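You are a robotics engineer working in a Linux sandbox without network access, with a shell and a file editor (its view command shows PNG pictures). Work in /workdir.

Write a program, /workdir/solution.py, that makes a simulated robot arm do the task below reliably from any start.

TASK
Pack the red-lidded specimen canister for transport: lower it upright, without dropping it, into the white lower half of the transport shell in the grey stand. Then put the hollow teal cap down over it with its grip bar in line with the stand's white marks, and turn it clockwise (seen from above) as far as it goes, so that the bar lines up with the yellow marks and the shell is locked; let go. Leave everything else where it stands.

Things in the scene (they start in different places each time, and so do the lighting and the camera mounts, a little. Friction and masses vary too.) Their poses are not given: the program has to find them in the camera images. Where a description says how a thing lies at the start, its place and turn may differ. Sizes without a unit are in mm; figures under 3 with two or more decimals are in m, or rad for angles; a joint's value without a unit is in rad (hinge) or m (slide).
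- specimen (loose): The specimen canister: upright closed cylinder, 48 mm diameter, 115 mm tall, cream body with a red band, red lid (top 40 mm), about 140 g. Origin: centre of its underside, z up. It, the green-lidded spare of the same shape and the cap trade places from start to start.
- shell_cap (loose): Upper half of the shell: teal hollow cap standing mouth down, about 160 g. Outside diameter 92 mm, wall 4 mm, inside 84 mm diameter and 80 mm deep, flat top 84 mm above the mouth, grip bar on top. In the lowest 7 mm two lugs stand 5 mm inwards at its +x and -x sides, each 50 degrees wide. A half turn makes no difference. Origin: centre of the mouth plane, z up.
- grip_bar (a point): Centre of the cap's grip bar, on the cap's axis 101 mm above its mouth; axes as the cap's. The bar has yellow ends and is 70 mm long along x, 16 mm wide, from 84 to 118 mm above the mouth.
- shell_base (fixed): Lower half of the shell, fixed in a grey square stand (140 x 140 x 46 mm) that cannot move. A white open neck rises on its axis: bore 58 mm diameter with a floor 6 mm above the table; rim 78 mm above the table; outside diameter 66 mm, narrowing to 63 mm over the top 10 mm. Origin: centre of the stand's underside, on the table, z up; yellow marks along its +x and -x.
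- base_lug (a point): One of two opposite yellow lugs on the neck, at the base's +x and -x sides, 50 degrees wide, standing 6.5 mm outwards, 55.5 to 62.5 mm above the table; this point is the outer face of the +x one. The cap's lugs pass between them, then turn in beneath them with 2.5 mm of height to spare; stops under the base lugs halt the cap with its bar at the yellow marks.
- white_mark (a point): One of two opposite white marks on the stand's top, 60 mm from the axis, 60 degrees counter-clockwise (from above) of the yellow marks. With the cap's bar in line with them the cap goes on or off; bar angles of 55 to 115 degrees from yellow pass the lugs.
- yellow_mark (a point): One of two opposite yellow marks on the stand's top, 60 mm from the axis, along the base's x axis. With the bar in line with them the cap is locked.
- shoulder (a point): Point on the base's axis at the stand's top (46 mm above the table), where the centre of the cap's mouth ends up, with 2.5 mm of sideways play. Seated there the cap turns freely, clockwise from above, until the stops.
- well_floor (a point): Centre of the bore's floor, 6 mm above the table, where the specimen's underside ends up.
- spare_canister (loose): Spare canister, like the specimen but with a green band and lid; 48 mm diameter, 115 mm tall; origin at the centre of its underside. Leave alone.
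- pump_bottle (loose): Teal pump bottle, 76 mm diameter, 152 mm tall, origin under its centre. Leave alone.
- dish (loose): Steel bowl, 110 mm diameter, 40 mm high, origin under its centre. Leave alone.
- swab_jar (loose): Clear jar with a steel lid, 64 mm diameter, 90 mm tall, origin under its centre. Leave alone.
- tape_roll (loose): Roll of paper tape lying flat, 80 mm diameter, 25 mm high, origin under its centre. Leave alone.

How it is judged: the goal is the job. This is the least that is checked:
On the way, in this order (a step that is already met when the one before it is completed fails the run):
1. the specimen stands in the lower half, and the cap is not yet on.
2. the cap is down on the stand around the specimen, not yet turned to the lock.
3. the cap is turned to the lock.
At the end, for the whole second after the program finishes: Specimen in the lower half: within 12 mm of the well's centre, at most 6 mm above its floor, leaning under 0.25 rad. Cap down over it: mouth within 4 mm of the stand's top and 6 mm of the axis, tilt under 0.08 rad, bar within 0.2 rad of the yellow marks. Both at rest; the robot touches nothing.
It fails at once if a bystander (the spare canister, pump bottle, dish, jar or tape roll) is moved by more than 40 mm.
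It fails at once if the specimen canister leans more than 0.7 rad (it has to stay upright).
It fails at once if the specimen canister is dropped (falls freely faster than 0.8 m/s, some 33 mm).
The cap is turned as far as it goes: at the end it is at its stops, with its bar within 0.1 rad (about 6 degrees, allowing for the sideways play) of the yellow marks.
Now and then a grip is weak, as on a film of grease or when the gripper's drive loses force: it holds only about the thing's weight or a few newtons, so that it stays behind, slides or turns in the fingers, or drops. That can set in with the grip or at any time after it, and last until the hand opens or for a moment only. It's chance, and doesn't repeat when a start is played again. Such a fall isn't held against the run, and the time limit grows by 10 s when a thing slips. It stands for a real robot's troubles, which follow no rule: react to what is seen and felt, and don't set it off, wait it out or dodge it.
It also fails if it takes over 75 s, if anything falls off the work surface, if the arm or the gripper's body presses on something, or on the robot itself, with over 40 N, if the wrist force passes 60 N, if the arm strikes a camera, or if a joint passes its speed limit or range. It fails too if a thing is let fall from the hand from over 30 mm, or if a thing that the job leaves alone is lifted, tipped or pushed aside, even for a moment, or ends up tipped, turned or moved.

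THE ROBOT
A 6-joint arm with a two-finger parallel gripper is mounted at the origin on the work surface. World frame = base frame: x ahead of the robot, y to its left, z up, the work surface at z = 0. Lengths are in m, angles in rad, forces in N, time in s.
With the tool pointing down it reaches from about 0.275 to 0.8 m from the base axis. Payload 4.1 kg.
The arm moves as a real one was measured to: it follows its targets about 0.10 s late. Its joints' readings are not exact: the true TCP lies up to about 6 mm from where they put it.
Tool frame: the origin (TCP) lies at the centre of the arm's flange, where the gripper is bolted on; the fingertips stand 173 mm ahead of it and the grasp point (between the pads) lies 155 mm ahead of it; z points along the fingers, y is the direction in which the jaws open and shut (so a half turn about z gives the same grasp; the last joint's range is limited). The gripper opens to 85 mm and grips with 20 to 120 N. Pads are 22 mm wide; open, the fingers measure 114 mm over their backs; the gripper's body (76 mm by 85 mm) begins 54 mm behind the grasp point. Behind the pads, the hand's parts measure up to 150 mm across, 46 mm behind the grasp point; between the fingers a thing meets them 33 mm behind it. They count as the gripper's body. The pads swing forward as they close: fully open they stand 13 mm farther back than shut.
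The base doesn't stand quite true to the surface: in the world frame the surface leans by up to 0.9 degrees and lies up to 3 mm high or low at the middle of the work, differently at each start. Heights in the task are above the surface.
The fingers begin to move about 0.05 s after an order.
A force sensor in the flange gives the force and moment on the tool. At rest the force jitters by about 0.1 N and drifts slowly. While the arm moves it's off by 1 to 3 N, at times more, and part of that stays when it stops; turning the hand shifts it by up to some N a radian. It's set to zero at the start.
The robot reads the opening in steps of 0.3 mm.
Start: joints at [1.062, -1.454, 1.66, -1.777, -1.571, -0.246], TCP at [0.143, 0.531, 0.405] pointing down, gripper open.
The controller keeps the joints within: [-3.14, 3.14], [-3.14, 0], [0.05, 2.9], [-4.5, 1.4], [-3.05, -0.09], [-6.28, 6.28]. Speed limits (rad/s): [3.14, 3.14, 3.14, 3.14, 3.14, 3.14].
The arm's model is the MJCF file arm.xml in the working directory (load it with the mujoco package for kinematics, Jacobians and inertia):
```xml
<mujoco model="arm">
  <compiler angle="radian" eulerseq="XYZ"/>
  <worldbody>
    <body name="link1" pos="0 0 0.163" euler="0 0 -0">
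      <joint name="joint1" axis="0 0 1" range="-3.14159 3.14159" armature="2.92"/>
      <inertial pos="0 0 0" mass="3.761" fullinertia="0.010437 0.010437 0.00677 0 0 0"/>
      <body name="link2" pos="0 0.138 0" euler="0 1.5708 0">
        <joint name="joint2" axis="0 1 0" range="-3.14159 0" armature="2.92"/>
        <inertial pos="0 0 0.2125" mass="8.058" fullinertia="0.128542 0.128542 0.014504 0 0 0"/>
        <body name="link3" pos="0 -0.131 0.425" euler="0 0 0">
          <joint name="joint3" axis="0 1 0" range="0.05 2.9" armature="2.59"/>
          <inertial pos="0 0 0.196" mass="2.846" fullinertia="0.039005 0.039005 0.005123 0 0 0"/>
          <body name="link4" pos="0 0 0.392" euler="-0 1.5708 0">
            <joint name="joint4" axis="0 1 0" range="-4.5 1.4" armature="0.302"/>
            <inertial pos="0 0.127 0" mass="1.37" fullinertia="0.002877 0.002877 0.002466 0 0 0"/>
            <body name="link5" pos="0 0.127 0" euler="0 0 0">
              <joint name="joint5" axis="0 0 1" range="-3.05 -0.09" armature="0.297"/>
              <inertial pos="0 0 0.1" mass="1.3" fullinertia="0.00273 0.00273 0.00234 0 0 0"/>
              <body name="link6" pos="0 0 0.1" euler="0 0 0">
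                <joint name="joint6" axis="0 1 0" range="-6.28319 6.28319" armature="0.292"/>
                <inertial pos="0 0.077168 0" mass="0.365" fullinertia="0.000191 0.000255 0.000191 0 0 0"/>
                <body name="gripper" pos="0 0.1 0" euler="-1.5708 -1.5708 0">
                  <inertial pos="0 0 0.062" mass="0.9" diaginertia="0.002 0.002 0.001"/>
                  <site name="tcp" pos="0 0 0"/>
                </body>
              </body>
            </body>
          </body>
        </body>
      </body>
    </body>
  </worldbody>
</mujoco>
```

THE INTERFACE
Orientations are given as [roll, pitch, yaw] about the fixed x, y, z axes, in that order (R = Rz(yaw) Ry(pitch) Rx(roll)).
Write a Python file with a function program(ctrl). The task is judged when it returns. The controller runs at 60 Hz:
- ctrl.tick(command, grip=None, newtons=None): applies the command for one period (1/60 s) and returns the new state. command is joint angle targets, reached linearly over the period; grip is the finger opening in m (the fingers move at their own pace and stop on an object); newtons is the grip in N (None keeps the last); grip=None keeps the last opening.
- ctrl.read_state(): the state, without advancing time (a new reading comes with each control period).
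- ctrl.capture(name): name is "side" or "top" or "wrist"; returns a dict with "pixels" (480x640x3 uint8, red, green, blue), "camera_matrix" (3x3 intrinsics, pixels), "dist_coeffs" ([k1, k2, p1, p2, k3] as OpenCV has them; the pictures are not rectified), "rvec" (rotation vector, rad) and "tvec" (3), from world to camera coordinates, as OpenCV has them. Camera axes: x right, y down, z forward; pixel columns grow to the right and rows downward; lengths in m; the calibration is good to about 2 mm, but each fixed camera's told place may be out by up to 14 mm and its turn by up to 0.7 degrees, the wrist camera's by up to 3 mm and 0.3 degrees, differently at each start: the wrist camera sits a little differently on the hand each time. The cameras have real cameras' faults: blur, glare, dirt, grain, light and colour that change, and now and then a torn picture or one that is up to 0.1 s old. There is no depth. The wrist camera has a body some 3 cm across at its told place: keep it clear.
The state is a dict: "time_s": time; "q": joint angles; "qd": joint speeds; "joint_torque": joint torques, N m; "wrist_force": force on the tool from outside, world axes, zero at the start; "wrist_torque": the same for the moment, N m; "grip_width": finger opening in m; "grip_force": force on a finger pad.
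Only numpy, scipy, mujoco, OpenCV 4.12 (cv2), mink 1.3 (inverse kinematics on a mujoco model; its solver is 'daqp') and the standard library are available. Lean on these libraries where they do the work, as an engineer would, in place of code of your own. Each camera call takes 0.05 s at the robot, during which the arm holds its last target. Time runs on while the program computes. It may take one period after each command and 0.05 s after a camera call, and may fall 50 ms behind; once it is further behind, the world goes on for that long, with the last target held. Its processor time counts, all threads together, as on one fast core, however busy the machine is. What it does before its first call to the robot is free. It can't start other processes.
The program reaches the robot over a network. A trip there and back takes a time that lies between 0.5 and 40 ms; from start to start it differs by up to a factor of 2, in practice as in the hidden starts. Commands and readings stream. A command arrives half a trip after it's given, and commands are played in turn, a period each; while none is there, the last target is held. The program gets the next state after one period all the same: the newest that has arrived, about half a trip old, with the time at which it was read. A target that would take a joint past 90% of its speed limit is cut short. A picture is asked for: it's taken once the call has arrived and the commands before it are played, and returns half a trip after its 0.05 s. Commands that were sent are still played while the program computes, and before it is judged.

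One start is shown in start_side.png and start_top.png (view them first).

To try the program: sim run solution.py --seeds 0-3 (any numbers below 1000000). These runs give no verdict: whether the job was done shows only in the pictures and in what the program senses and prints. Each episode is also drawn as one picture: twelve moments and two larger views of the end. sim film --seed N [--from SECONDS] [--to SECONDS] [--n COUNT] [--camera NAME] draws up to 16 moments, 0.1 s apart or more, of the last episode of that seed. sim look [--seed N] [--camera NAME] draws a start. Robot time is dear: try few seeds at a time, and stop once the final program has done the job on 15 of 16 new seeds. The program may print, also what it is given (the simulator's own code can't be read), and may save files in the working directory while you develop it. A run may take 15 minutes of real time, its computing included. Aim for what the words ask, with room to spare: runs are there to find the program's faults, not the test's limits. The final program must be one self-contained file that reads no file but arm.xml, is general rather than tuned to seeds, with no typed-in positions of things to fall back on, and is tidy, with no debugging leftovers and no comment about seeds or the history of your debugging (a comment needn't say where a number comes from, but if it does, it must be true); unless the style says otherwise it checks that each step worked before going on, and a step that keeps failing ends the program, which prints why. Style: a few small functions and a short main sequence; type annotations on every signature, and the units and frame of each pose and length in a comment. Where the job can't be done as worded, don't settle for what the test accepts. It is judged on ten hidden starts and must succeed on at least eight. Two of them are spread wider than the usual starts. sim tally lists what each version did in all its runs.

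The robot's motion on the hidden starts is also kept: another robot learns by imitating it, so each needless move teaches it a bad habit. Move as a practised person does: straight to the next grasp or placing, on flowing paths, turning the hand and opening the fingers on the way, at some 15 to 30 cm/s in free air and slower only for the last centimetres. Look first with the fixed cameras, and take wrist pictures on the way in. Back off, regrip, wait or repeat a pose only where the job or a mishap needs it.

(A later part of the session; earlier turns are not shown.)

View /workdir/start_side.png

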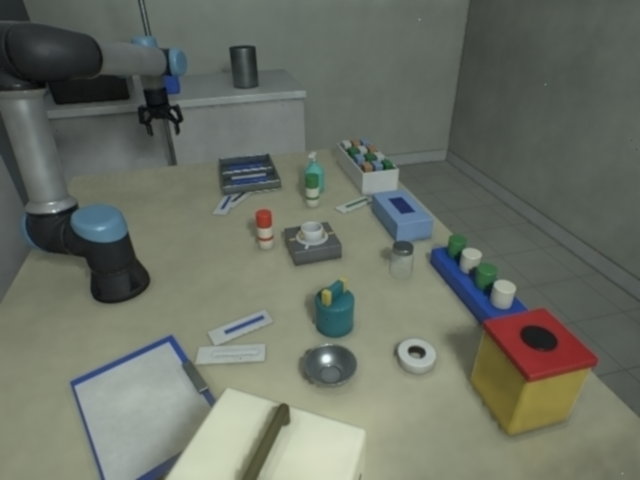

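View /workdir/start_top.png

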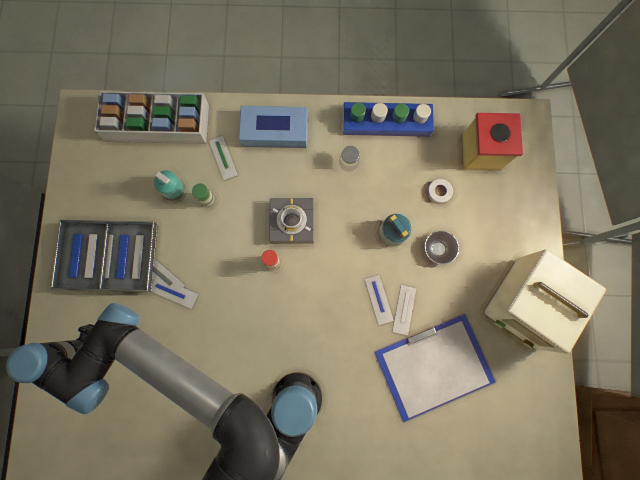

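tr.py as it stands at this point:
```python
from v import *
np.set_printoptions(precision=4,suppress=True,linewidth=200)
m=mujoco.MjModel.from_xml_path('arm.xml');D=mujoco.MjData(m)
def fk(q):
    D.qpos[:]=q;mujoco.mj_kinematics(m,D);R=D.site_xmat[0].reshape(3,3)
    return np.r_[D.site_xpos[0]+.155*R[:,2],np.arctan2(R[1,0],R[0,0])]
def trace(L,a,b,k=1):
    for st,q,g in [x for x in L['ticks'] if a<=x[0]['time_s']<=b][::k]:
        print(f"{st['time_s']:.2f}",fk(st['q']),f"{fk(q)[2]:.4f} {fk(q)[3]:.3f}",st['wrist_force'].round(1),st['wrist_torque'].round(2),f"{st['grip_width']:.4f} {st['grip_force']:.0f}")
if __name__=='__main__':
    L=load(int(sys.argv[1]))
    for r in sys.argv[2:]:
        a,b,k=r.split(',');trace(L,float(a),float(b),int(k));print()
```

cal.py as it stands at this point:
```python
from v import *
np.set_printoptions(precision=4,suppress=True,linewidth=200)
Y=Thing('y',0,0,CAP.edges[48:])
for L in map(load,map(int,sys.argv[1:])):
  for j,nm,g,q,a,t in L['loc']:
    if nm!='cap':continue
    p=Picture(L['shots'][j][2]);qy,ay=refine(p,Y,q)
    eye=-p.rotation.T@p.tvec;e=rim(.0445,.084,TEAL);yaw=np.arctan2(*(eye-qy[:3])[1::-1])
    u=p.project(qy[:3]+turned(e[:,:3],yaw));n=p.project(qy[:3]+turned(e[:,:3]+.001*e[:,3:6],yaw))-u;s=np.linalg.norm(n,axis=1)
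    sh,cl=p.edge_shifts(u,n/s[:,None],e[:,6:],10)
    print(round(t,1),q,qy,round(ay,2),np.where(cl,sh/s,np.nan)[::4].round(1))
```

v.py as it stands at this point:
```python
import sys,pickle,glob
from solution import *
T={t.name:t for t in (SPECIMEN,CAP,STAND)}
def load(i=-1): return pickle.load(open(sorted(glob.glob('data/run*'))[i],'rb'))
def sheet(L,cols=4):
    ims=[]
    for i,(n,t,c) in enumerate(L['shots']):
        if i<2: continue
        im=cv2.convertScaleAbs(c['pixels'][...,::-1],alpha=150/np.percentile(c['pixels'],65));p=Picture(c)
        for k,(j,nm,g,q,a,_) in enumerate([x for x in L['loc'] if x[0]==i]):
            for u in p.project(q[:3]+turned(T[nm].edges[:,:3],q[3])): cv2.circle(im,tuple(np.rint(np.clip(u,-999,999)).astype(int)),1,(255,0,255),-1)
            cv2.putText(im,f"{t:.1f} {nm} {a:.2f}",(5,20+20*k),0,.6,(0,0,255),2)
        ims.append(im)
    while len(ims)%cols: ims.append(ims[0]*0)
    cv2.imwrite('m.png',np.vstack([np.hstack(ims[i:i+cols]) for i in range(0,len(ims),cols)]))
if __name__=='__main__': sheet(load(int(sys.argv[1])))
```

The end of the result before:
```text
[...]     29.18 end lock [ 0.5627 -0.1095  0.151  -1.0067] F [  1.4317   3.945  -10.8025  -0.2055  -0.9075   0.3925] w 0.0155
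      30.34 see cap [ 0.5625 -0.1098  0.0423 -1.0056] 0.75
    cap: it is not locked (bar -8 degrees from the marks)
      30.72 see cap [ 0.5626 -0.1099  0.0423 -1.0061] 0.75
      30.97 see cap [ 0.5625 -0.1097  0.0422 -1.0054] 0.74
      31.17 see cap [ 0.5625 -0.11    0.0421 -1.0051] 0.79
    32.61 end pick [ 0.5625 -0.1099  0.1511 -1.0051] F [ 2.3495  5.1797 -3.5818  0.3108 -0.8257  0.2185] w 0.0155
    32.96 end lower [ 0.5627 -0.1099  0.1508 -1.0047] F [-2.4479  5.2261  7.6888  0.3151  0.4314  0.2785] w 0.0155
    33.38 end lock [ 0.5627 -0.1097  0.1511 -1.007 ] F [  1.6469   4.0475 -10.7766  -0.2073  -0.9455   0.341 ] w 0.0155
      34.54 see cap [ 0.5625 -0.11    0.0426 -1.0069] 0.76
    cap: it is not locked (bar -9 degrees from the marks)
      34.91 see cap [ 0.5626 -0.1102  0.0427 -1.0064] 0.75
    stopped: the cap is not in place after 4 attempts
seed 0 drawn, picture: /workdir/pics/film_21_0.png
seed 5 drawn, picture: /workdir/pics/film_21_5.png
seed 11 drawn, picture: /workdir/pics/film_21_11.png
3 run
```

```bash
cd /workdir; python tr.py -3 16.2,17.5,8 17.5,18.9,3; python tr.py -2 20.3,21.4,3;  python tr.py -1 19.5,20.9,3; python cal.py -3 -2 -1 | awk '$1<23'; python v.py -2
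```

View /workdir/pics/film_21_0.png

View /workdir/m.png

```text
16.21 [ 0.4779 -0.1734  0.2644  0.7097] 0.2647 0.706 [ 1.9 -1.2 -1.5] [-0.07 -0.09 -0.01] 0.0155 50
16.34 [ 0.5027 -0.1518  0.2647  0.7044] 0.2647 0.700 [ 1.3 -0.6 -0.5] [-0.06 -0.12  0.01] 0.0155 50
16.48 [ 0.5279 -0.13    0.2647  0.6988] 0.2647 0.695 [ 3.1 -0.4 -1.4] [-0.06 -0.12  0.01] 0.0155 50
16.61 [ 0.5532 -0.1082  0.2647  0.693 ] 0.2646 0.689 [ 3.  -0.7 -2.9] [-0.05 -0.12 -0.  ] 0.0155 50
16.74 [ 0.5772 -0.0874  0.2639  0.6878] 0.2607 0.684 [ 2.9  0.1 -0.4] [ 0.03 -0.2   0.  ] 0.0155 50
16.93 [ 0.5958 -0.071   0.2541  0.684 ] 0.2490 0.683 [ 3.   0.2 -1.8] [ 0.07 -0.2  -0.01] 0.0155 50
17.11 [ 0.5985 -0.0687  0.2422  0.6829] 0.2385 0.683 [ 2.6 -0.2 -2. ] [-0.02 -0.11 -0.02] 0.0155 50
17.24 [ 0.5987 -0.0687  0.2353  0.6827] 0.2261 0.683 [ 3.1 -0.2 -0.3] [-0.01 -0.15 -0.02] 0.0155 50
17.38 [ 0.5987 -0.0689  0.221   0.6826] 0.2074 0.683 [ 2.3 -0.3  1. ] [-0.03 -0.13 -0.  ] 0.0155 50

17.51 [ 0.5986 -0.0689  0.2027  0.6826] 0.1916 0.683 [ 2.4 -0.8 -0.9] [-0.03 -0.14 -0.02] 0.0155 50
17.56 [ 0.5985 -0.069   0.1967  0.6826] 0.1878 0.683 [ 1.6 -0.8 -0.5] [-0.04 -0.13  0.  ] 0.0155 50
17.61 [ 0.5985 -0.069   0.1918  0.6826] 0.1852 0.683 [ 1.4 -0.2 -1.8] [-0.02 -0.11 -0.01] 0.0155 50
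17.66 [ 0.5984 -0.069   0.188   0.6826] 0.1833 0.683 [ 1.6 -0.7 -1.9] [-0.02 -0.13 -0.02] 0.0155 50
17.71 [ 0.5984 -0.069   0.1853  0.6826] 0.1817 0.683 [ 2.3 -0.3 -2.3] [-0.02 -0.13 -0.01] 0.0155 50
17.76 [ 0.5984 -0.069   0.1832  0.6826] 0.1802 0.683 [ 2.4 -0.1 -2.2] [-0.03 -0.13 -0.02] 0.0155 50
17.81 [ 0.5985 -0.0691  0.1816  0.6826] 0.1787 0.683 [ 1.8 -0.2 -1.6] [-0.03 -0.12 -0.  ] 0.0155 50
17.86 [ 0.5985 -0.0691  0.18    0.6826] 0.1772 0.683 [ 2. -1. -2.] [-0.03 -0.14 -0.01] 0.0155 50
17.91 [ 0.5985 -0.069   0.1785  0.6826] 0.1757 0.683 [ 2.5 -0.7 -1.1] [-0.04 -0.14 -0.02] 0.0155 50
17.96 [ 0.5985 -0.0691  0.177   0.6826] 0.1742 0.683 [ 2.2 -0.4 -1.7] [-0.02 -0.13 -0.02] 0.0155 50
18.01 [ 0.5985 -0.0691  0.1755  0.6826] 0.1725 0.683 [ 2.5 -0.2 -0.8] [-0.03 -0.15 -0.01] 0.0155 50
18.06 [ 0.5985 -0.0691  0.1739  0.6826] 0.1706 0.683 [ 2.5 -0.1 -0.7] [-0.03 -0.12 -0.01] 0.0155 50
18.11 [ 0.5985 -0.0691  0.1722  0.6826] 0.1686 0.683 [ 2.9 -0.1 -0.8] [-0.03 -0.13 -0.  ] 0.0155 50
18.16 [ 0.5985 -0.0691  0.1703  0.6826] 0.1665 0.683 [ 1.9 -0.5 -0.5] [-0.03 -0.12 -0.01] 0.0155 50
18.21 [ 0.5985 -0.0691  0.1683  0.6826] 0.1647 0.683 [ 1.6 -0.6 -0.7] [-0.04 -0.1  -0.  ] 0.0155 50
18.26 [ 0.5985 -0.069   0.1664  0.6826] 0.1632 0.683 [ 1.9  0.1 -1. ] [-0.03 -0.13 -0.01] 0.0155 50
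18.31 [ 0.5985 -0.069   0.1646  0.6826] 0.1621 0.683 [ 1.6  0.3 -1.1] [-0.02 -0.12 -0.02] 0.0155 50
18.36 [ 0.5985 -0.069   0.1631  0.6826] 0.1612 0.683 [ 1.9  0.4 -1.2] [-0.01 -0.12 -0.03] 0.0155 50
18.41 [ 0.5985 -0.069   0.162   0.6826] 0.1604 0.683 [ 2.2 -0.2 -0.7] [-0.03 -0.12 -0.01] 0.0155 50
18.46 [ 0.5985 -0.069   0.1611  0.6826] 0.1597 0.683 [ 2.7 -0.1 -0.9] [-0.01 -0.13 -0.02] 0.0155 50
18.51 [ 0.5985 -0.0691  0.1603  0.6826] 0.1589 0.683 [ 2.6 -0.9 -1.2] [-0.02 -0.12 -0.02] 0.0155 50
18.56 [ 0.5985 -0.0691  0.1595  0.6826] 0.1582 0.683 [ 2.9 -0.1 -1.2] [-0.03 -0.12 -0.01] 0.0155 50
18.61 [ 0.5985 -0.0691  0.1588  0.6826] 0.1574 0.683 [ 2.4 -0.1 -0.8] [-0.02 -0.11 -0.02] 0.0155 50
18.66 [ 0.5985 -0.069   0.158   0.6826] 0.1567 0.683 [ 2.1 -0.5 -1.2] [-0.02 -0.11 -0.01] 0.0155 50
18.71 [ 0.5985 -0.069   0.1573  0.6826] 0.1559 0.683 [ 2.5  0.  -1. ] [-0.02 -0.12 -0.01] 0.0155 50
18.76 [ 0.5985 -0.069   0.1565  0.6826] 0.1552 0.683 [ 2.4 -0.6 -0.9] [-0.02 -0.12 -0.01] 0.0155 50
18.81 [ 0.5985 -0.0691  0.1558  0.6826] 0.1544 0.683 [ 2.6 -0.2 -0.9] [-0.04 -0.14 -0.01] 0.0155 50
18.86 [ 0.5985 -0.0691  0.155   0.6826] 0.1537 0.683 [ 2.1 -0.  -0.9] [-0.03 -0.13 -0.01] 0.0155 50

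20.31 [ 0.5643 -0.1078  0.1516 -0.9085] 0.1517 -0.928 [ 0.5  4.7 -1.5] [ 0.19 -0.63  0.16] 0.0155 39
20.36 [ 0.5644 -0.1078  0.1516 -0.9185] 0.1517 -0.938 [ 0.4  4.7 -1. ] [ 0.17 -0.64  0.17] 0.0155 39
20.41 [ 0.5645 -0.1078  0.1517 -0.9285] 0.1517 -0.948 [ 0.8  3.9 -1.2] [ 0.15 -0.64  0.16] 0.0155 39
20.46 [ 0.5645 -0.1078  0.1516 -0.9385] 0.1517 -0.958 [ 0.1  4.4 -1.1] [ 0.06 -0.41  0.19] 0.0155 39
20.51 [ 0.5645 -0.1078  0.1516 -0.9485] 0.1517 -0.968 [-1.5  3.9 -0.2] [-0.08  0.06  0.29] 0.0155 39
20.56 [ 0.5644 -0.1079  0.1516 -0.9584] 0.1517 -0.978 [-2.9  3.6  0.4] [-0.21  0.47  0.39] 0.0155 39
20.61 [ 0.5644 -0.1079  0.1516 -0.9683] 0.1517 -0.987 [-4.   2.6  1.2] [-0.35  0.87  0.47] 0.0155 40
20.66 [ 0.5643 -0.108   0.1516 -0.9779] 0.1517 -0.995 [-4.7  2.6  1.6] [-0.47  1.19  0.55] 0.0155 40
20.71 [ 0.5641 -0.1081  0.1516 -0.9868] 0.1517 -1.001 [-5.5  2.7  1.3] [-0.55  1.33  0.64] 0.0155 41
20.76 [ 0.564  -0.1082  0.1516 -0.9923] 0.1516 -0.987 [-5.4  2.8  2.1] [-0.54  1.5   0.58] 0.0155 41
20.81 [ 0.5641 -0.1081  0.1515 -0.9901] 0.1516 -0.987 [-1.3  4.2  0.6] [-0.03 -0.01  0.04] 0.0214 0
20.86 [ 0.5642 -0.1081  0.1516 -0.9882] 0.1516 -0.987 [-1.3  4.3  0.4] [-0.04 -0.01  0.02] 0.0288 0
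20.91 [ 0.5642 -0.1081  0.1516 -0.9874] 0.1516 -0.987 [-1.3  4.1  0.3] [-0.03 -0.    0.03] 0.0364 0
20.96 [ 0.5642 -0.1081  0.1516 -0.987 ] 0.1516 -0.987 [-1.5  4.7  0.4] [-0.05 -0.01  0.03] 0.0381 0
21.01 [ 0.5641 -0.1081  0.1516 -0.9869] 0.1516 -0.987 [-1.6  4.3  0.2] [-0.04 -0.    0.03] 0.0381 0
21.06 [ 0.5641 -0.1081  0.1516 -0.9868] 0.1516 -0.987 [-1.3  4.2  0.5] [-0.03 -0.01  0.04] 0.0381 0
21.11 [ 0.5641 -0.1081  0.1516 -0.9868] 0.1516 -0.987 [-1.4  4.4  0.6] [-0.04 -0.01  0.03] 0.0381 0
21.16 [ 0.5641 -0.1081  0.1516 -0.9868] 0.1516 -0.987 [-1.2  4.5  0.5] [-0.04 -0.01  0.03] 0.0381 0
21.21 [ 0.5641 -0.1081  0.1516 -0.9868] 0.1522 -0.987 [-1.2  4.5  0.4] [-0.03 -0.    0.03] 0.0381 0
21.26 [ 0.5641 -0.1081  0.1518 -0.9868] 0.1542 -0.987 [-0.8  4.2  0.2] [-0.04 -0.01  0.03] 0.0381 0
21.31 [ 0.5641 -0.1081  0.1528 -0.9868] 0.1583 -0.987 [-0.5  4.1 -0.7] [-0.03 -0.    0.02] 0.0381 0
21.36 [ 0.564  -0.108   0.1551 -0.9868] 0.1650 -0.987 [-1.4  3.9 -1.2] [-0.03  0.    0.03] 0.0381 0

19.51 [ 0.6003 -0.1647  0.1901 -1.0085] 0.2086 -1.009 [  3.9 -16.3   0.1] [-0.55 -0.12 -0.13] 0.0381 0
19.56 [ 0.6004 -0.1647  0.1998 -1.0085] 0.2146 -1.009 [  4.1 -16.4   0. ] [-0.55 -0.13 -0.15] 0.0381 0
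19.61 [ 0.6005 -0.1648  0.2079 -1.0085] 0.2180 -1.009 [  4.1 -14.8  -0.4] [-0.55 -0.13 -0.15] 0.0381 0
19.66 [ 0.6005 -0.1648  0.2137 -1.0085] 0.2196 -1.009 [  3.1 -14.8   0.9] [-0.55 -0.11 -0.15] 0.0381 0
19.71 [ 0.6005 -0.1647  0.2173 -1.0085] 0.2200 -1.009 [  3.3 -16.    0.7] [-0.56 -0.11 -0.16] 0.0381 0
19.76 [ 0.6005 -0.1647  0.2191 -1.0085] 0.2200 -1.009 [  3.4 -15.8   0.1] [-0.56 -0.12 -0.15] 0.0381 0
19.86 [ 0.6003 -0.1647  0.22   -1.0085] 0.2200 -1.009 [  3.6 -15.8  -0.2] [-0.56 -0.11 -0.15] 0.0381 0
19.91 [ 0.6003 -0.1647  0.22   -1.0085] 0.2200 -1.009 [  3.6 -15.8  -0.5] [-0.56 -0.11 -0.16] 0.0381 0
19.96 [ 0.6003 -0.1647  0.22   -1.0085] 0.2200 -1.009 [  3.6 -15.7  -0.2] [-0.55 -0.13 -0.15] 0.0381 0
20.01 [ 0.6003 -0.1646  0.22   -1.0085] 0.2200 -1.009 [  3.4 -15.7  -0.6] [-0.55 -0.11 -0.16] 0.0381 0
20.06 [ 0.6003 -0.1646  0.22   -1.0085] 0.2200 -1.009 [  3.8 -15.8  -0.3] [-0.56 -0.11 -0.15] 0.0381 0
20.11 [ 0.6003 -0.1646  0.22   -1.0085] 0.2200 -1.009 [  3.8 -15.8  -0.4] [-0.56 -0.12 -0.15] 0.0381 0
20.16 [ 0.6003 -0.1646  0.22   -1.0085] 0.2200 -1.009 [  3.8 -15.6  -0.4] [-0.56 -0.12 -0.16] 0.0381 0
20.26 [ 0.6003 -0.1646  0.22   -1.0085] 0.2201 -1.009 [  3.8 -15.5  -0.3] [-0.56 -0.12 -0.16] 0.0381 0
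20.31 [ 0.6003 -0.1646  0.22   -1.0085] 0.2207 -1.009 [  3.5 -15.4  -0.5] [-0.55 -0.11 -0.16] 0.0381 0
20.36 [ 0.6002 -0.1646  0.2203 -1.0085] 0.2226 -1.009 [  3.4 -15.7  -0.8] [-0.56 -0.12 -0.16] 0.0381 0
20.41 [ 0.6002 -0.1646  0.2212 -1.0085] 0.2267 -1.009 [  3.5 -15.3  -1. ] [-0.56 -0.12 -0.15] 0.0381 0
20.52 [ 0.6003 -0.1647  0.2268 -1.0085] 0.2332 -1.009 [  3.3 -16.    0.3] [-0.55 -0.14 -0.15] 0.0381 0
20.57 [ 0.6002 -0.1646  0.2296 -1.0085] 0.2414 -1.009 [  3.7 -15.7  -2.1] [-0.55 -0.11 -0.16] 0.0381 0
20.62 [ 0.6001 -0.1646  0.2348 -1.0088] 0.2492 -1.010 [  4.4 -15.7  -2.1] [-0.55 -0.12 -0.15] 0.0381 0
20.72 [ 0.6003 -0.1647  0.2478 -1.0095] 0.2547 -1.011 [  3.5 -16.2   0.3] [-0.55 -0.14 -0.15] 0.0381 0
20.77 [ 0.6001 -0.1646  0.2514 -1.01  ] 0.2564 -1.012 [  2.8 -15.6  -0.6] [-0.54 -0.11 -0.14] 0.0381 0
20.82 [ 0.5999 -0.1646  0.2542 -1.0108] 0.2541 -1.013 [  3.2 -15.9   0.5] [-0.56 -0.11 -0.15] 0.0381 0
20.87 [ 0.5998 -0.1646  0.255  -1.0118] 0.2488 -1.014 [  3.6 -15.8   1.2] [-0.56 -0.11 -0.16] 0.0381 0

10.9 [ 0.4418 -0.2038 -0.0108  0.7122] [ 0.444  -0.2014 -0.0006  0.7309] 0.92 [-0.2 -1.4 -1.3 -1.6 -2.6 -2.4 -3.2 -2.2 -2.2 -1.9 -1.4 -1.6]
11.1 [ 0.4421 -0.2037 -0.01    0.7086] [ 0.4439 -0.2006  0.0008  0.7485] 0.88 [ 1.1 -2.1 -2.1 -2.2 -2.9 -1.7 -3.1 -1.9 -1.8 -1.5 -0.9 -1.7]
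13.3 [ 0.5808 -0.0438  0.0709  0.7825] [ 0.5836 -0.04    0.0664  0.7921] 0.25 [nan 1.8 nan nan nan nan nan nan nan nan nan nan]
13.3 [ 0.4425 -0.2038 -0.0092  0.7233] [ 0.4444 -0.2012  0.0007  0.7485] 0.92 [ 1.  -2.1 -2.3 -2.1 -1.5 -1.6 -5.3 -1.4 -1.7 -1.4 -1.3 -1.5]
13.5 [ 0.4425 -0.2038 -0.0092  0.7199] [ 0.4447 -0.2015  0.0008  0.7325] 0.88 [ 0.8 -1.9 -1.7 -1.7 -0.9 -1.7 -5.6 -1.7 -2.  -2.  -1.7 -1.8]
13.7 [ 0.4424 -0.2037 -0.0097  0.7181] [ 0.4445 -0.2009  0.0012  0.7468] 1.0 [-1.  -2.2 -2.2 -2.3 -1.4 -1.8 -5.3 -1.6 -1.8 -1.8 -1.4 -1.6]
16.8 [ 0.5906 -0.0755  0.1499  0.7125] [ 0.5922 -0.0737  0.1558  0.6984] 0.75 [ nan  0.4 -1.4 -1.7 -2.   nan  nan  nan -2.4 -1.5 -0.6 -1.1]
17.0 [ 0.5984 -0.0686  0.1369  0.7097] [ 0.5999 -0.0669  0.1428  0.6946] 0.71 [ 1.   0.9 -1.4 -1.7 -1.9  nan  nan  nan -2.5 -1.8 -0.5 -1.3]
22.3 [ 0.5999 -0.0724  0.0442 -0.3918] [ 0.6001 -0.0724  0.0467 -0.3919] 1.0 [ 0.2  0.6 -1.  -1.1 -2.4 -3.  -1.2 -2.3 -1.2 -0.2  0.9  0.2]
12.3 [ 0.5332  0.2689 -0.0077  1.4403] [0.5321 0.272  0.0057 1.4356] 0.79 [-0.9 -2.8 -3.1 -3.6 -3.4 -3.7  nan -1.8 -1.5 -1.3 -1.2 -1.7]
12.6 [ 0.5331  0.2687 -0.0072  1.4418] [0.5323 0.2709 0.0005 1.448 ] 1.0 [-0.  -1.1 -2.  -2.3 -2.6 -1.8 -3.7 -1.3 -1.  -0.9 -0.9 -0.1]
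16.2 [ 0.5663 -0.0975  0.1551  0.2493] [ 0.567  -0.0972  0.1562  0.2509] 0.88 [ nan -0.6 -0.6 -2.2 -3.1  nan  nan  nan -1.9 -0.9 -0.4 -0.1]
16.4 [ 0.5671 -0.1072  0.1429  0.2181] [ 0.5677 -0.1067  0.1439  0.2315] 0.83 [ nan -1.1 -0.9 -2.6 -3.4  nan  nan  nan -1.7 -0.7 -0.1  0.1]
21.9 [ 0.5628 -0.11    0.0422 -0.9883] [ 0.5643 -0.1106  0.0494 -0.9828] 1.0 [ 0.2 -0.7 -1.8 -2.1 -2.9 -2.7 -0.9 -2.4 -1.9 -0.9  0.1  0.7]
22.2 [ 0.5631 -0.1101  0.0427 -0.9873] [ 0.5647 -0.111   0.0503 -0.9831] 1.0 [-0.3 -1.  -2.  -2.2 -3.3 -2.8 -1.  -2.6 -2.  -1.  -0.   nan]
22.6 [ 0.5631 -0.1101  0.0426 -0.9913] [ 0.5643 -0.1107  0.0493 -0.9839] 1.0 [ 0.1 -0.9 -1.4 -2.1 -2.  -2.9 -2.1 -2.5 -1.7 -0.7  0.3  0.7]
22.8 [ 0.5628 -0.1103  0.0419 -0.989 ] [ 0.5642 -0.1109  0.0498 -0.9842] 1.0 [-0.  -0.9 -1.8 -2.4 -2.8 -2.3 -3.9 -2.4 -1.6 -0.7  0.3  nan]
11.2 [ 0.5128 -0.3387 -0.0017 -1.1062] [ 0.5133 -0.3391  0.0077 -1.1058] 0.92 [ 1.  -0.1 -1.2 -2.3 -2.3 -1.9 -4.6 -3.4 -3.1 -1.7 -0.   0.7]
11.4 [ 0.513  -0.3385 -0.0007 -1.092 ] [ 0.5128 -0.3389  0.0061 -1.1071] 0.96 [ 1.3  0.4 -0.2 -1.2 -2.2 -2.6 -2.6 -3.4 -3.2 -2.  -0.4  0.5]
14.2 [ 0.5974 -0.1716  0.1622  0.1154] [ 0.5977 -0.1711  0.1626  0.1298] 0.88 [-0.1 -0.9 -0.7 -2.1 -2.2  nan  nan  nan -2.6 -1.5 -0.1  0.5]
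14.4 [ 0.6017 -0.1627  0.1493  0.1797] [ 0.602  -0.1621  0.1498  0.195 ] 0.88 [-0.3 -0.9 -0.5 -1.8 -2.9  nan  nan  nan -2.7 -1.7 -0.3  0.7]
19.8 [ 0.5991 -0.1645  0.0469 -1.0143] [ 0.5999 -0.1644  0.0536 -1.0126] 0.83 [ 0.4  0.1 -0.9 -2.4 -3.  -2.1  0.1 -3.  -2.4 -0.9  0.4  0.2]
20.2 [ 0.5991 -0.1644  0.047  -1.0134] [ 0.6001 -0.1646  0.0543 -1.0128] 0.88 [ 0.1 -0.3 -0.9 -2.6 -3.2 -2.6 -0.1 -3.1 -2.4 -0.9  0.4  0.4]
20.4 [ 0.5991 -0.1644  0.0468 -1.0164] [ 0.6    -0.1638  0.0529 -1.0019] 0.88 [ 1.2  0.1 -1.  -2.5 -3.5 -2.5 -0.4 -2.6 -2.1 -0.1  1.   1. ]
20.6 [ 0.5991 -0.1643  0.0469 -1.0164] [ 0.5999 -0.1643  0.0533 -1.0146] 0.88 [ 0.2  0.  -0.9 -2.3 -3.  -2.  -2.1 -2.7 -2.5 -0.7  0.6  0.2]
```

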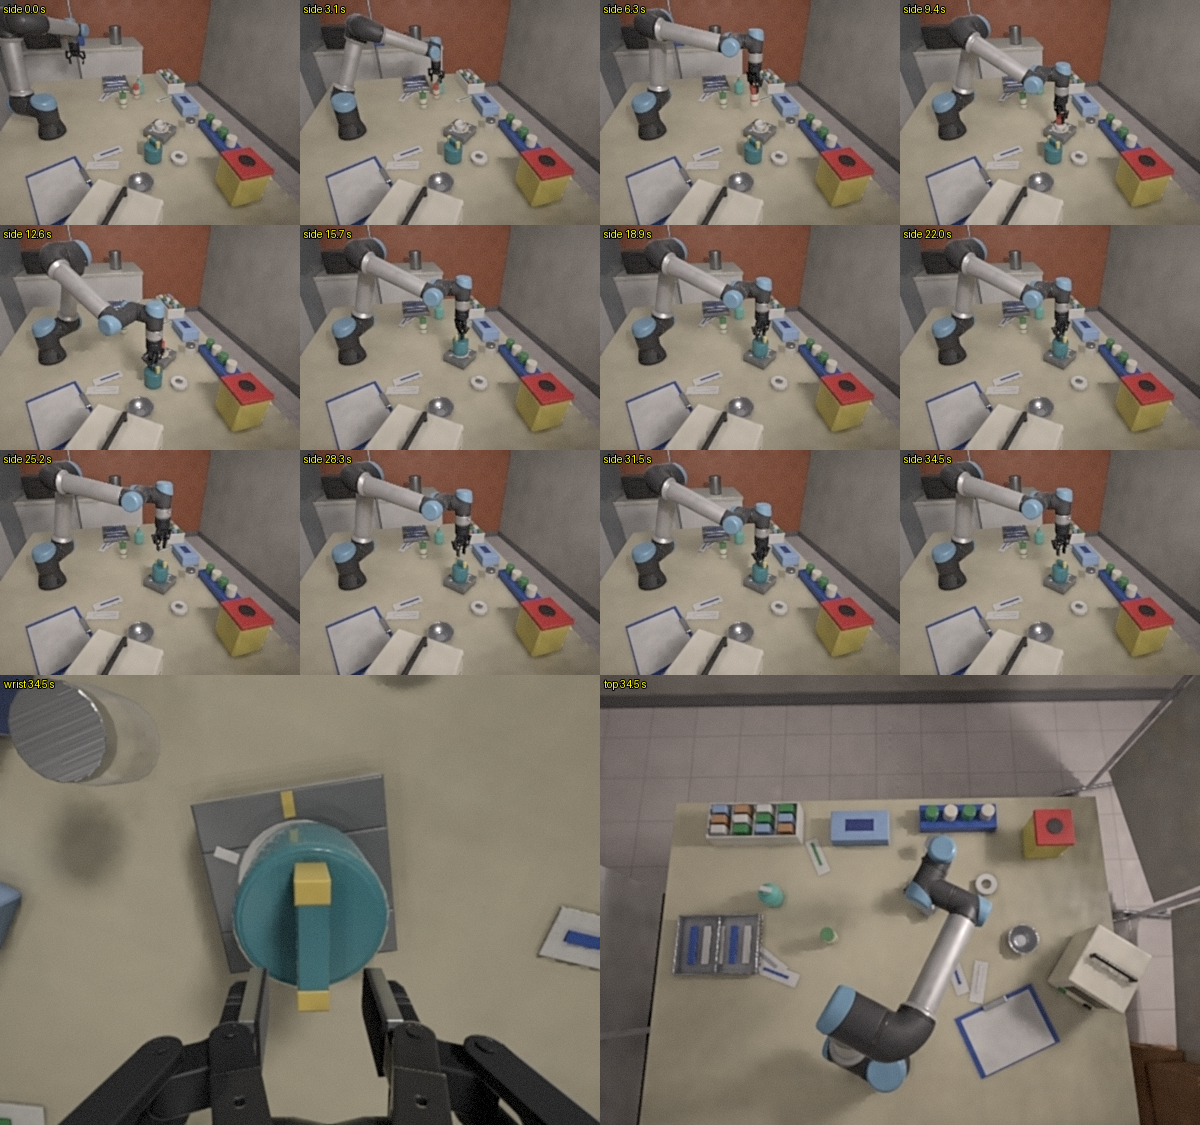

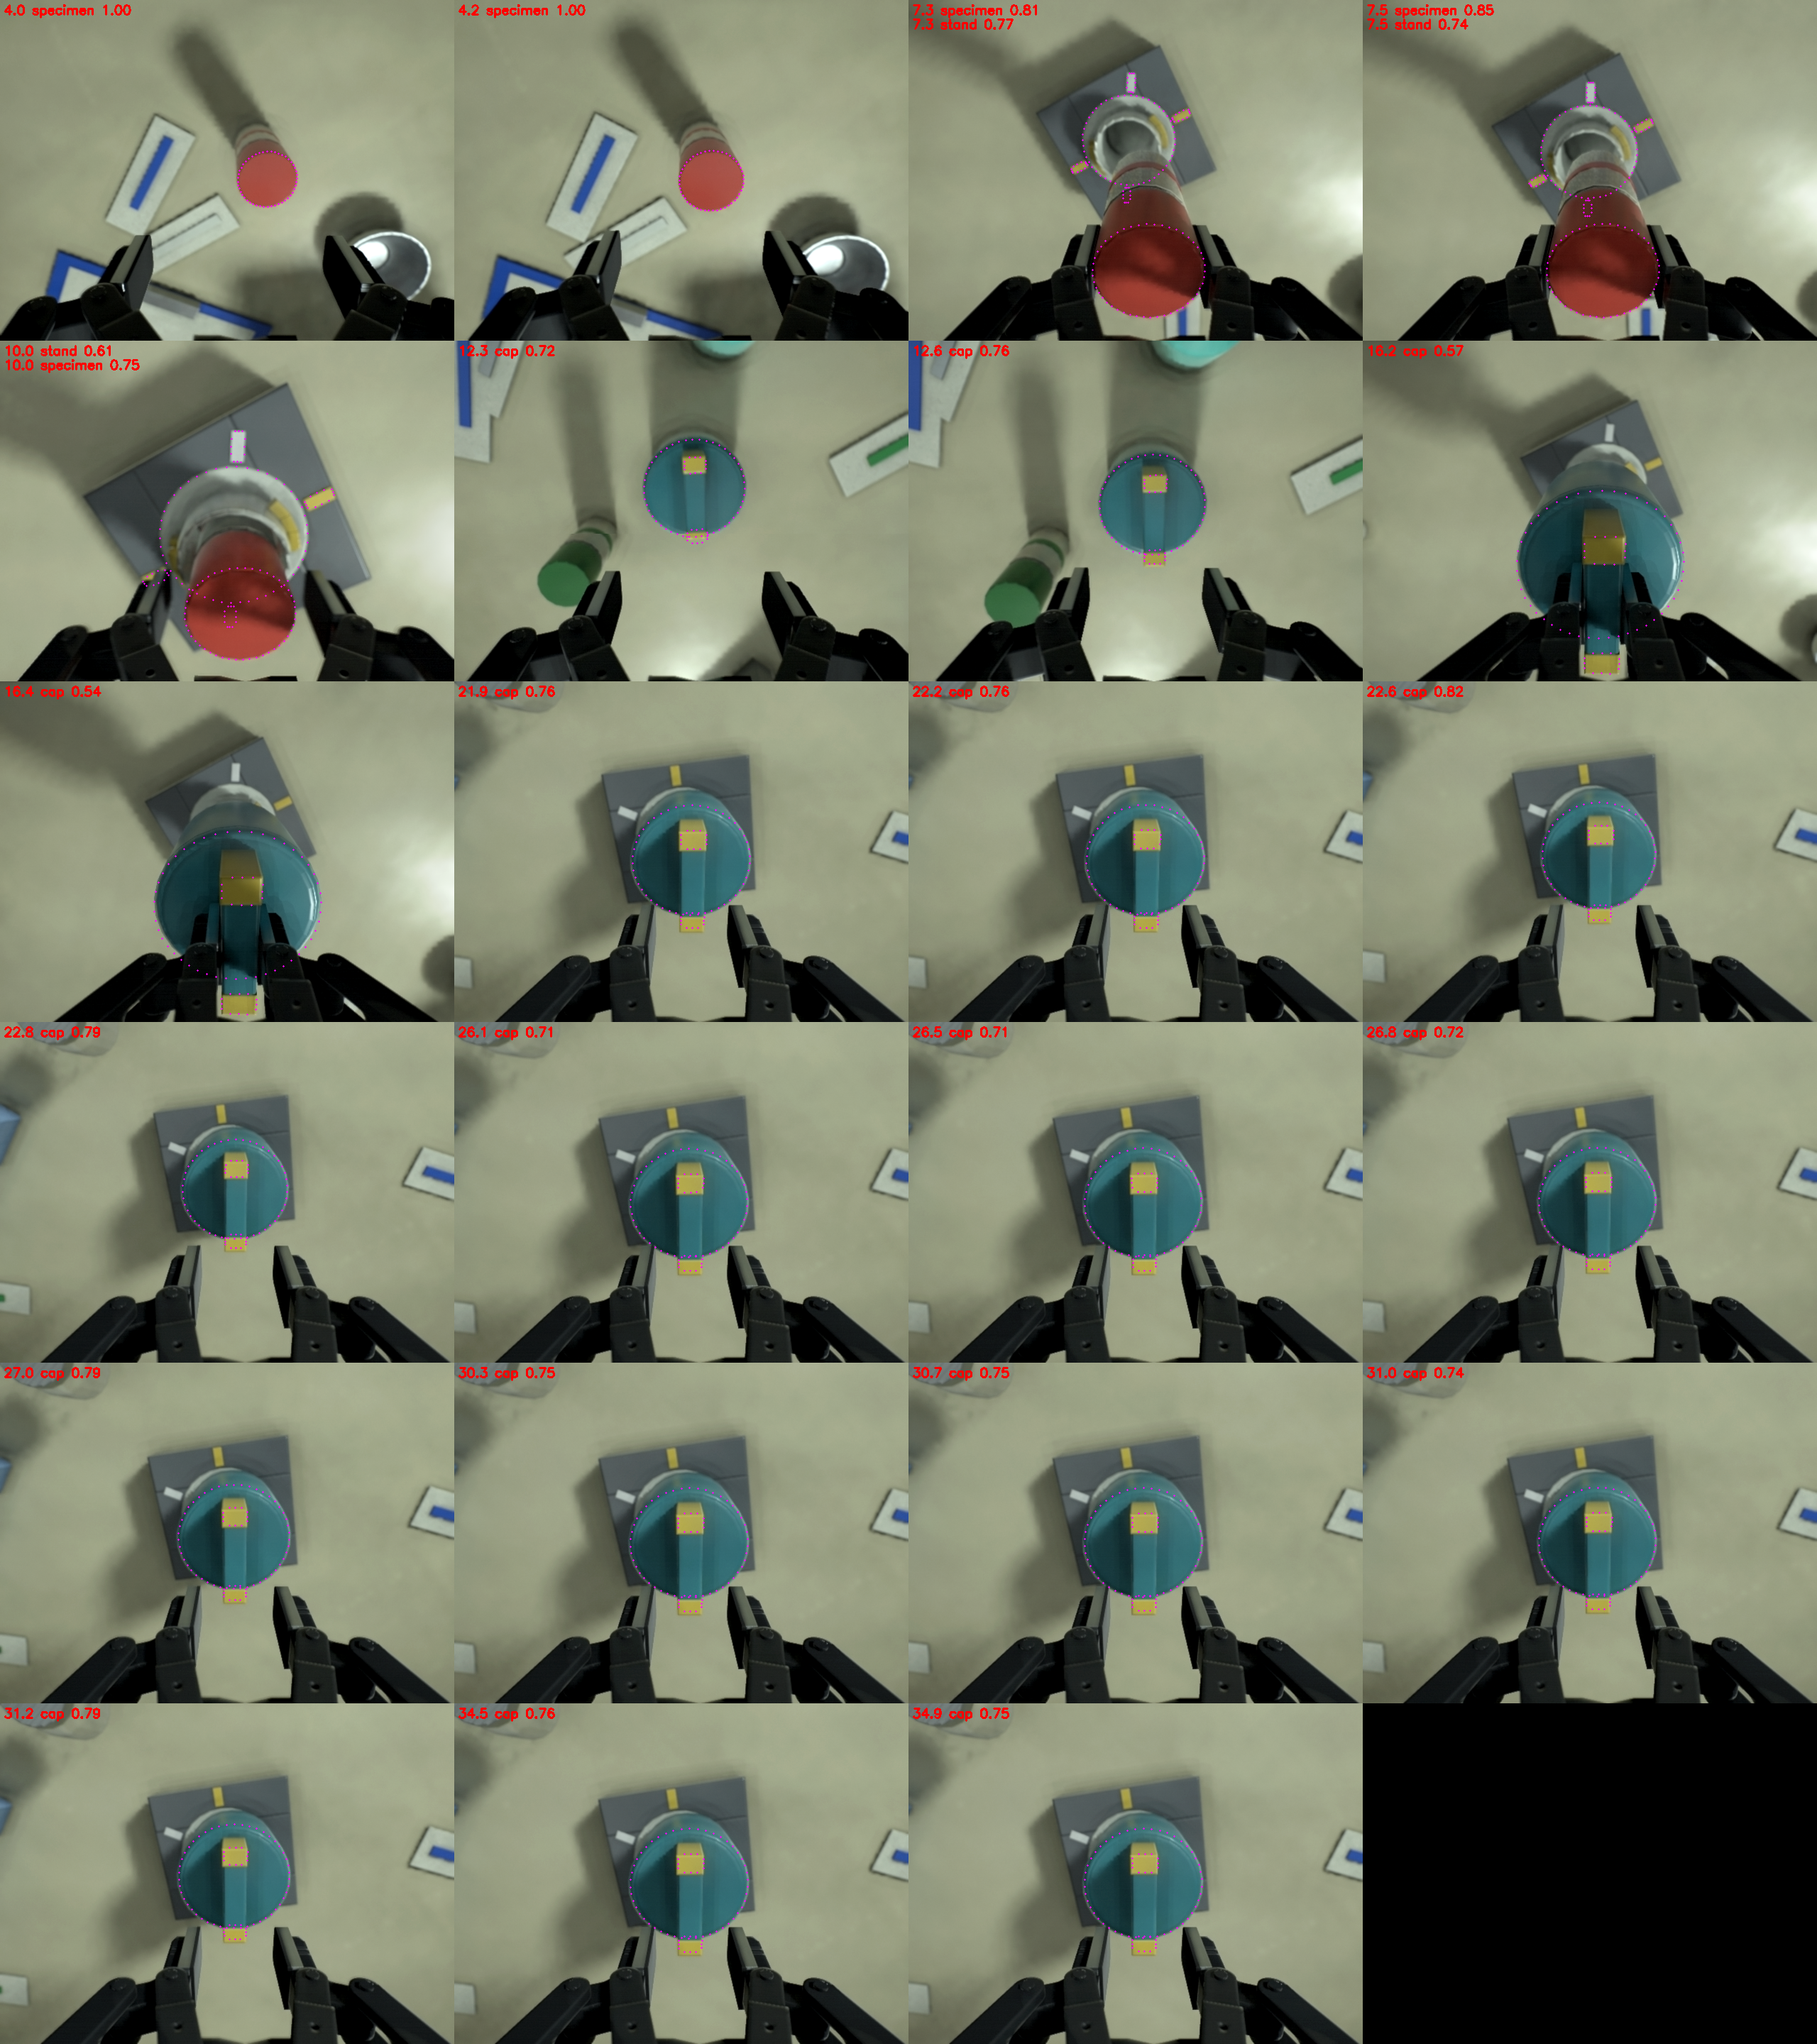

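```bash
cd /workdir; python tr.py -2 18.3,19.6,9 19.6,20.5,3; python tr.py -1 16.2,17.5,9 17.5,18.8,3; python tr.py -3 19.2,20.5,9 20.5,21.3,3
```

```text
18.31 [ 0.5642 -0.1088  0.1505  0.2238] 0.1505 0.223 [-1.4  1.3  1.1] [-0.09 -0.31  0.02] 0.0155 39
18.46 [ 0.5642 -0.1087  0.1507  0.2182] 0.1510 0.197 [-2.   1.6 -0.8] [ 0.02 -0.1   0.03] 0.0155 39
18.61 [ 0.5641 -0.1087  0.1512  0.1621] 0.1516 0.089 [-2.7  1.7 -0.9] [-0.03 -0.02  0.03] 0.0155 39
18.76 [ 0.5641 -0.1087  0.1515  0.0361] 0.1517 -0.060 [-2.3  2.5 -0.2] [-0.03 -0.01  0.03] 0.0155 39
18.91 [ 0.5641 -0.1087  0.1515 -0.1118] 0.1517 -0.210 [-1.4  2.7 -0.5] [-0.03 -0.01  0.03] 0.0155 39
19.06 [ 0.5641 -0.1087  0.1515 -0.2616] 0.1517 -0.360 [-1.6  2.8 -1.2] [-0.03 -0.01  0.03] 0.0155 39
19.21 [ 0.5641 -0.1086  0.1515 -0.4115] 0.1517 -0.510 [-1.8  4.9 -0.5] [0.23 0.12 0.04] 0.0155 39
19.36 [ 0.564  -0.1085  0.1515 -0.5611] 0.1517 -0.656 [-2.5  4.2 -1.2] [0.38 0.11 0.05] 0.0155 39
19.51 [ 0.5639 -0.1084  0.1514 -0.6943] 0.1517 -0.757 [-3.3  5.2 -1.5] [0.55 0.36 0.05] 0.0155 39

19.61 [ 0.5639 -0.1082  0.1514 -0.7522] 0.1517 -0.788 [-2.4  5.2 -0.6] [0.6  0.34 0.05] 0.0155 39
19.66 [ 0.5639 -0.1082  0.1514 -0.771 ] 0.1517 -0.798 [-2.2  5.3 -1. ] [0.56 0.3  0.05] 0.0155 39
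19.71 [ 0.5639 -0.1082  0.1514 -0.7853] 0.1517 -0.808 [-2.2  4.9 -1.2] [0.47 0.14 0.06] 0.0155 39
19.76 [ 0.5639 -0.1081  0.1515 -0.7972] 0.1517 -0.818 [-1.4  4.9 -1.5] [0.42 0.04 0.07] 0.0155 39
19.81 [ 0.5639 -0.1081  0.1515 -0.808 ] 0.1517 -0.828 [-0.9  4.9 -1.6] [ 0.37 -0.04  0.09] 0.0155 39
19.86 [ 0.5639 -0.1081  0.1515 -0.8183] 0.1517 -0.838 [-1.4  4.5 -1.7] [ 0.35 -0.14  0.1 ] 0.0155 39
19.91 [ 0.5639 -0.108   0.1515 -0.8284] 0.1517 -0.848 [-0.5  4.4 -1.2] [ 0.34 -0.24  0.12] 0.0155 39
19.96 [ 0.5639 -0.108   0.1515 -0.8385] 0.1517 -0.858 [-0.8  4.4 -1.4] [ 0.31 -0.33  0.13] 0.0155 39
20.01 [ 0.564  -0.108   0.1516 -0.8485] 0.1517 -0.868 [-0.1  4.9 -1.3] [ 0.29 -0.4   0.14] 0.0155 39
20.06 [ 0.564  -0.1079  0.1516 -0.8585] 0.1517 -0.878 [-0.   4.4 -1.3] [ 0.28 -0.46  0.16] 0.0155 39
20.11 [ 0.5641 -0.1079  0.1516 -0.8685] 0.1517 -0.888 [ 0.4  4.9 -1.8] [ 0.26 -0.52  0.16] 0.0155 39
20.16 [ 0.5641 -0.1079  0.1516 -0.8785] 0.1517 -0.898 [ 0.7  4.8 -1.8] [ 0.25 -0.56  0.16] 0.0155 39
20.21 [ 0.5642 -0.1079  0.1516 -0.8885] 0.1517 -0.908 [ 0.5  4.7 -0.9] [ 0.22 -0.61  0.17] 0.0155 39
20.26 [ 0.5643 -0.1079  0.1516 -0.8985] 0.1517 -0.918 [ 0.5  5.  -0.6] [ 0.21 -0.63  0.18] 0.0155 39
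20.31 [ 0.5643 -0.1078  0.1516 -0.9085] 0.1517 -0.928 [ 0.5  4.7 -1.5] [ 0.19 -0.63  0.16] 0.0155 39
20.36 [ 0.5644 -0.1078  0.1516 -0.9185] 0.1517 -0.938 [ 0.4  4.7 -1. ] [ 0.17 -0.64  0.17] 0.0155 39
20.41 [ 0.5645 -0.1078  0.1517 -0.9285] 0.1517 -0.948 [ 0.8  3.9 -1.2] [ 0.15 -0.64  0.16] 0.0155 39
20.46 [ 0.5645 -0.1078  0.1516 -0.9385] 0.1517 -0.958 [ 0.1  4.4 -1.1] [ 0.06 -0.41  0.19] 0.0155 39

16.21 [ 0.6011 -0.1621  0.1558  0.1992] 0.1558 0.199 [ 4.9 -5.8  7.9] [ 0.03  0.09 -0.05] 0.0155 41
16.36 [ 0.6011 -0.162   0.1559  0.1985] 0.1560 0.192 [ 7.3 -6.   0.6] [-0.16 -0.43 -0.07] 0.0155 40
16.51 [ 0.601  -0.162   0.1562  0.1722] 0.1567 0.122 [ 7.1 -5.9 -1.2] [-0.22 -0.24 -0.07] 0.0155 40
16.66 [ 0.6011 -0.1621  0.1567  0.0732] 0.1570 -0.017 [ 6.8 -7.1 -1.1] [-0.26 -0.24 -0.08] 0.0155 40
16.81 [ 0.6012 -0.1622  0.1568 -0.07  ] 0.1570 -0.167 [ 7.4 -8.1 -1. ] [-0.31 -0.24 -0.1 ] 0.0155 40
16.96 [ 0.6012 -0.1622  0.1568 -0.2195] 0.1570 -0.317 [  6.7 -10.6  -1.7] [-0.36 -0.24 -0.11] 0.0155 40
17.11 [ 0.6013 -0.1623  0.1568 -0.3695] 0.1570 -0.467 [  6.8 -10.7   0. ] [-0.4  -0.23 -0.12] 0.0155 40
17.26 [ 0.6014 -0.1625  0.1568 -0.5195] 0.1570 -0.617 [  6.1 -12.6  -1.4] [-0.45 -0.21 -0.14] 0.0155 40
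17.41 [ 0.6015 -0.1626  0.1568 -0.6648] 0.1570 -0.745 [  5.6 -13.6  -2.3] [-0.49 -0.19 -0.14] 0.0155 40

17.51 [ 0.6015 -0.1627  0.1568 -0.7416] 0.1570 -0.794 [  5.2 -14.   -2.5] [-0.52 -0.18 -0.15] 0.0155 40
17.56 [ 0.6015 -0.1627  0.1568 -0.7693] 0.1570 -0.808 [  4.6 -13.6  -2.8] [-0.51 -0.17 -0.14] 0.0155 40
17.61 [ 0.6015 -0.1628  0.1568 -0.7901] 0.1570 -0.819 [  4.9 -13.5  -2.1] [-0.5  -0.15 -0.14] 0.0155 40
17.66 [ 0.6016 -0.1628  0.1568 -0.8057] 0.1570 -0.830 [  4.4 -13.8  -1.7] [-0.52 -0.16 -0.14] 0.0155 40
17.71 [ 0.6016 -0.1629  0.1568 -0.8182] 0.1570 -0.840 [  3.9 -14.5  -1.8] [-0.5  -0.16 -0.14] 0.0155 40
17.76 [ 0.6016 -0.1629  0.1568 -0.8292] 0.1570 -0.850 [  4.2 -14.3  -1.8] [-0.51 -0.16 -0.14] 0.0155 40
17.81 [ 0.6016 -0.163   0.1568 -0.8397] 0.1570 -0.860 [  4.5 -14.4  -1.6] [-0.5  -0.15 -0.14] 0.0155 40
17.86 [ 0.6016 -0.163   0.1568 -0.8498] 0.1570 -0.870 [  4.7 -14.   -1.9] [-0.51 -0.16 -0.15] 0.0155 40
17.91 [ 0.6017 -0.1631  0.1568 -0.8599] 0.1570 -0.880 [  5.5 -13.8  -2.1] [-0.37 -0.51 -0.11] 0.0155 40
17.96 [ 0.6018 -0.1631  0.1569 -0.8698] 0.1570 -0.890 [  6.2 -13.5  -1.5] [-0.26 -0.84 -0.08] 0.0155 40
18.01 [ 0.6019 -0.1631  0.1569 -0.8798] 0.1570 -0.900 [  7.  -13.6  -2.1] [-0.13 -1.15 -0.04] 0.0155 40
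18.06 [ 0.602  -0.163   0.1569 -0.8897] 0.1570 -0.910 [  7.3 -13.7  -2.2] [-0.08 -1.17  0.12] 0.0155 40
18.11 [ 0.6021 -0.163   0.1569 -0.8993] 0.1570 -0.920 [  6.4 -13.6  -1.8] [-0.09 -0.93  0.46] 0.0155 40
18.16 [ 0.602  -0.1632  0.1569 -0.9095] 0.1570 -0.930 [  2.8 -17.3  -1.7] [-1.25  0.29 -0.09] 0.0155 40
18.21 [ 0.6019 -0.1635  0.1568 -0.9199] 0.1570 -0.940 [  1.8 -17.7  -1.9] [-1.4   0.49  0.03] 0.0155 40
18.26 [ 0.6018 -0.1637  0.1568 -0.93  ] 0.1570 -0.950 [  0.9 -18.   -1.2] [-1.48  0.91  0.08] 0.0155 40
18.31 [ 0.6017 -0.1638  0.1567 -0.9401] 0.1570 -0.960 [  0.2 -18.2  -0.5] [-1.49  1.27  0.15] 0.0155 40
18.36 [ 0.6016 -0.164   0.1567 -0.95  ] 0.1570 -0.970 [ -0.7 -18.1   0.1] [-1.46  1.56  0.21] 0.0155 40
18.41 [ 0.6014 -0.1641  0.1567 -0.96  ] 0.1570 -0.980 [ -1.7 -18.    0.2] [-1.39  1.82  0.28] 0.0155 40
18.46 [ 0.6012 -0.1642  0.1566 -0.9699] 0.1570 -0.990 [ -2.4 -17.9   0.2] [-1.33  2.04  0.34] 0.0155 40
18.51 [ 0.601  -0.1643  0.1566 -0.9799] 0.1570 -0.999 [ -2.9 -17.4   0.4] [-1.27  2.24  0.4 ] 0.0155 40
18.56 [ 0.6008 -0.1645  0.1566 -0.9898] 0.1570 -1.009 [ -4.1 -17.4   1.3] [-1.2   2.43  0.49] 0.0155 41
18.61 [ 0.6005 -0.1645  0.1566 -0.9994] 0.1570 -1.017 [ -4.4 -16.9   0.9] [-1.12  2.62  0.57] 0.0155 41
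18.66 [ 0.6003 -0.1646  0.1566 -1.0085] 0.1570 -1.024 [ -4.3 -16.7   0.6] [-1.03  2.69  0.63] 0.0155 41
18.71 [ 0.6    -0.1647  0.1566 -1.0143] 0.1566 -1.009 [ -4.1 -16.3   2. ] [-0.91  2.57  0.61] 0.0155 41
18.76 [ 0.6003 -0.1647  0.1566 -1.0121] 0.1566 -1.009 [  3.6 -15.4   0.3] [-0.55 -0.15 -0.15] 0.0214 0

19.21 [ 0.5988 -0.0691  0.1509  0.6826] 0.1509 0.683 [0.5 0.1 6.2] [0.16 0.15 0.01] 0.0155 52
19.36 [ 0.5987 -0.0691  0.151   0.6819] 0.1512 0.676 [2.4 0.1 0.6] [ 0.03 -0.28 -0.02] 0.0155 50
19.51 [ 0.5986 -0.069   0.1513  0.6557] 0.1519 0.605 [ 2.2 -0.3 -1.6] [-0.04 -0.13  0.  ] 0.0155 50
19.66 [ 0.5987 -0.0691  0.1519  0.5566] 0.1521 0.466 [ 2.7  0.8 -1.2] [-0.03 -0.17 -0.02] 0.0155 50
19.81 [ 0.5987 -0.0691  0.152   0.4134] 0.1521 0.316 [ 3.7 -0.1 -1.6] [-0.05 -0.19 -0.04] 0.0155 50
19.96 [ 0.5988 -0.0691  0.152   0.2639] 0.1521 0.166 [ 2.7 -1.5 -1.8] [-0.07 -0.21 -0.06] 0.0155 50
20.11 [ 0.5988 -0.0691  0.152   0.1139] 0.1521 0.016 [ 3.1 -1.9 -0.4] [-0.07 -0.25 -0.09] 0.0155 50
20.26 [ 0.5989 -0.0691  0.152  -0.0361] 0.1521 -0.134 [ 4.2 -2.  -1.1] [-0.12 -0.25 -0.1 ] 0.0155 50
20.41 [ 0.599  -0.0692  0.152  -0.1814] 0.1521 -0.262 [ 4.8 -1.9 -2.1] [-0.15 -0.27 -0.12] 0.0155 50

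20.51 [ 0.599  -0.0692  0.152  -0.2582] 0.1521 -0.311 [ 5.2 -2.  -1.6] [-0.15 -0.28 -0.15] 0.0155 50
20.56 [ 0.5991 -0.0692  0.152  -0.2859] 0.1521 -0.325 [ 4.7 -2.6 -0.4] [-0.16 -0.29 -0.16] 0.0155 50
20.61 [ 0.5991 -0.0692  0.152  -0.3067] 0.1521 -0.336 [ 5.1 -1.8 -1.4] [-0.18 -0.29 -0.14] 0.0155 50
20.66 [ 0.5991 -0.0692  0.152  -0.3222] 0.1521 -0.346 [ 4.3 -3.1 -1.1] [-0.17 -0.28 -0.15] 0.0155 50
20.71 [ 0.5992 -0.0693  0.152  -0.3348] 0.1521 -0.356 [ 4.2 -3.3 -1.9] [-0.18 -0.27 -0.15] 0.0155 50
20.76 [ 0.5992 -0.0693  0.152  -0.3458] 0.1521 -0.366 [ 4.  -3.6 -1.4] [-0.41 -0.   -0.11] 0.0155 50
20.81 [ 0.5991 -0.0694  0.152  -0.3563] 0.1521 -0.376 [ 2.1 -4.3 -0.8] [-0.7   0.42 -0.05] 0.0155 50
20.86 [ 0.599  -0.0696  0.1519 -0.3665] 0.1521 -0.386 [ 1.8 -5.   0. ] [-0.96  0.8  -0.01] 0.0155 50
20.91 [ 0.5989 -0.0697  0.1519 -0.3766] 0.1521 -0.396 [ 0.6 -6.2  0.5] [-1.21  1.14  0.04] 0.0155 50
20.96 [ 0.5988 -0.0698  0.1519 -0.3866] 0.1521 -0.406 [ 0.1 -6.7  1. ] [-1.41  1.45  0.09] 0.0155 50
21.01 [ 0.5986 -0.07    0.1518 -0.3967] 0.1521 -0.416 [-0.6 -7.1  0.6] [-1.59  1.7   0.12] 0.0155 50
21.06 [ 0.5984 -0.0702  0.1518 -0.4067] 0.1521 -0.426 [-1.2 -7.6  0.8] [-1.75  1.9   0.14] 0.0155 50
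21.11 [ 0.5982 -0.0704  0.1518 -0.4167] 0.1521 -0.436 [-0.8 -6.8  1.2] [-1.6   1.84  0.33] 0.0155 51
21.16 [ 0.5982 -0.0704  0.1518 -0.4264] 0.1521 -0.446 [ 1.4 -6.  -0.2] [-1.24  1.12  0.6 ] 0.0155 53
21.21 [ 0.5981 -0.0705  0.1518 -0.4357] 0.1518 -0.430 [ 1.4 -5.9 -0.2] [-1.1   1.06  0.94] 0.0155 59
21.26 [ 0.5981 -0.0704  0.1518 -0.4349] 0.1518 -0.430 [ 5.2 -2.9  0.2] [-0.28 -0.3  -0.17] 0.0192 0
```

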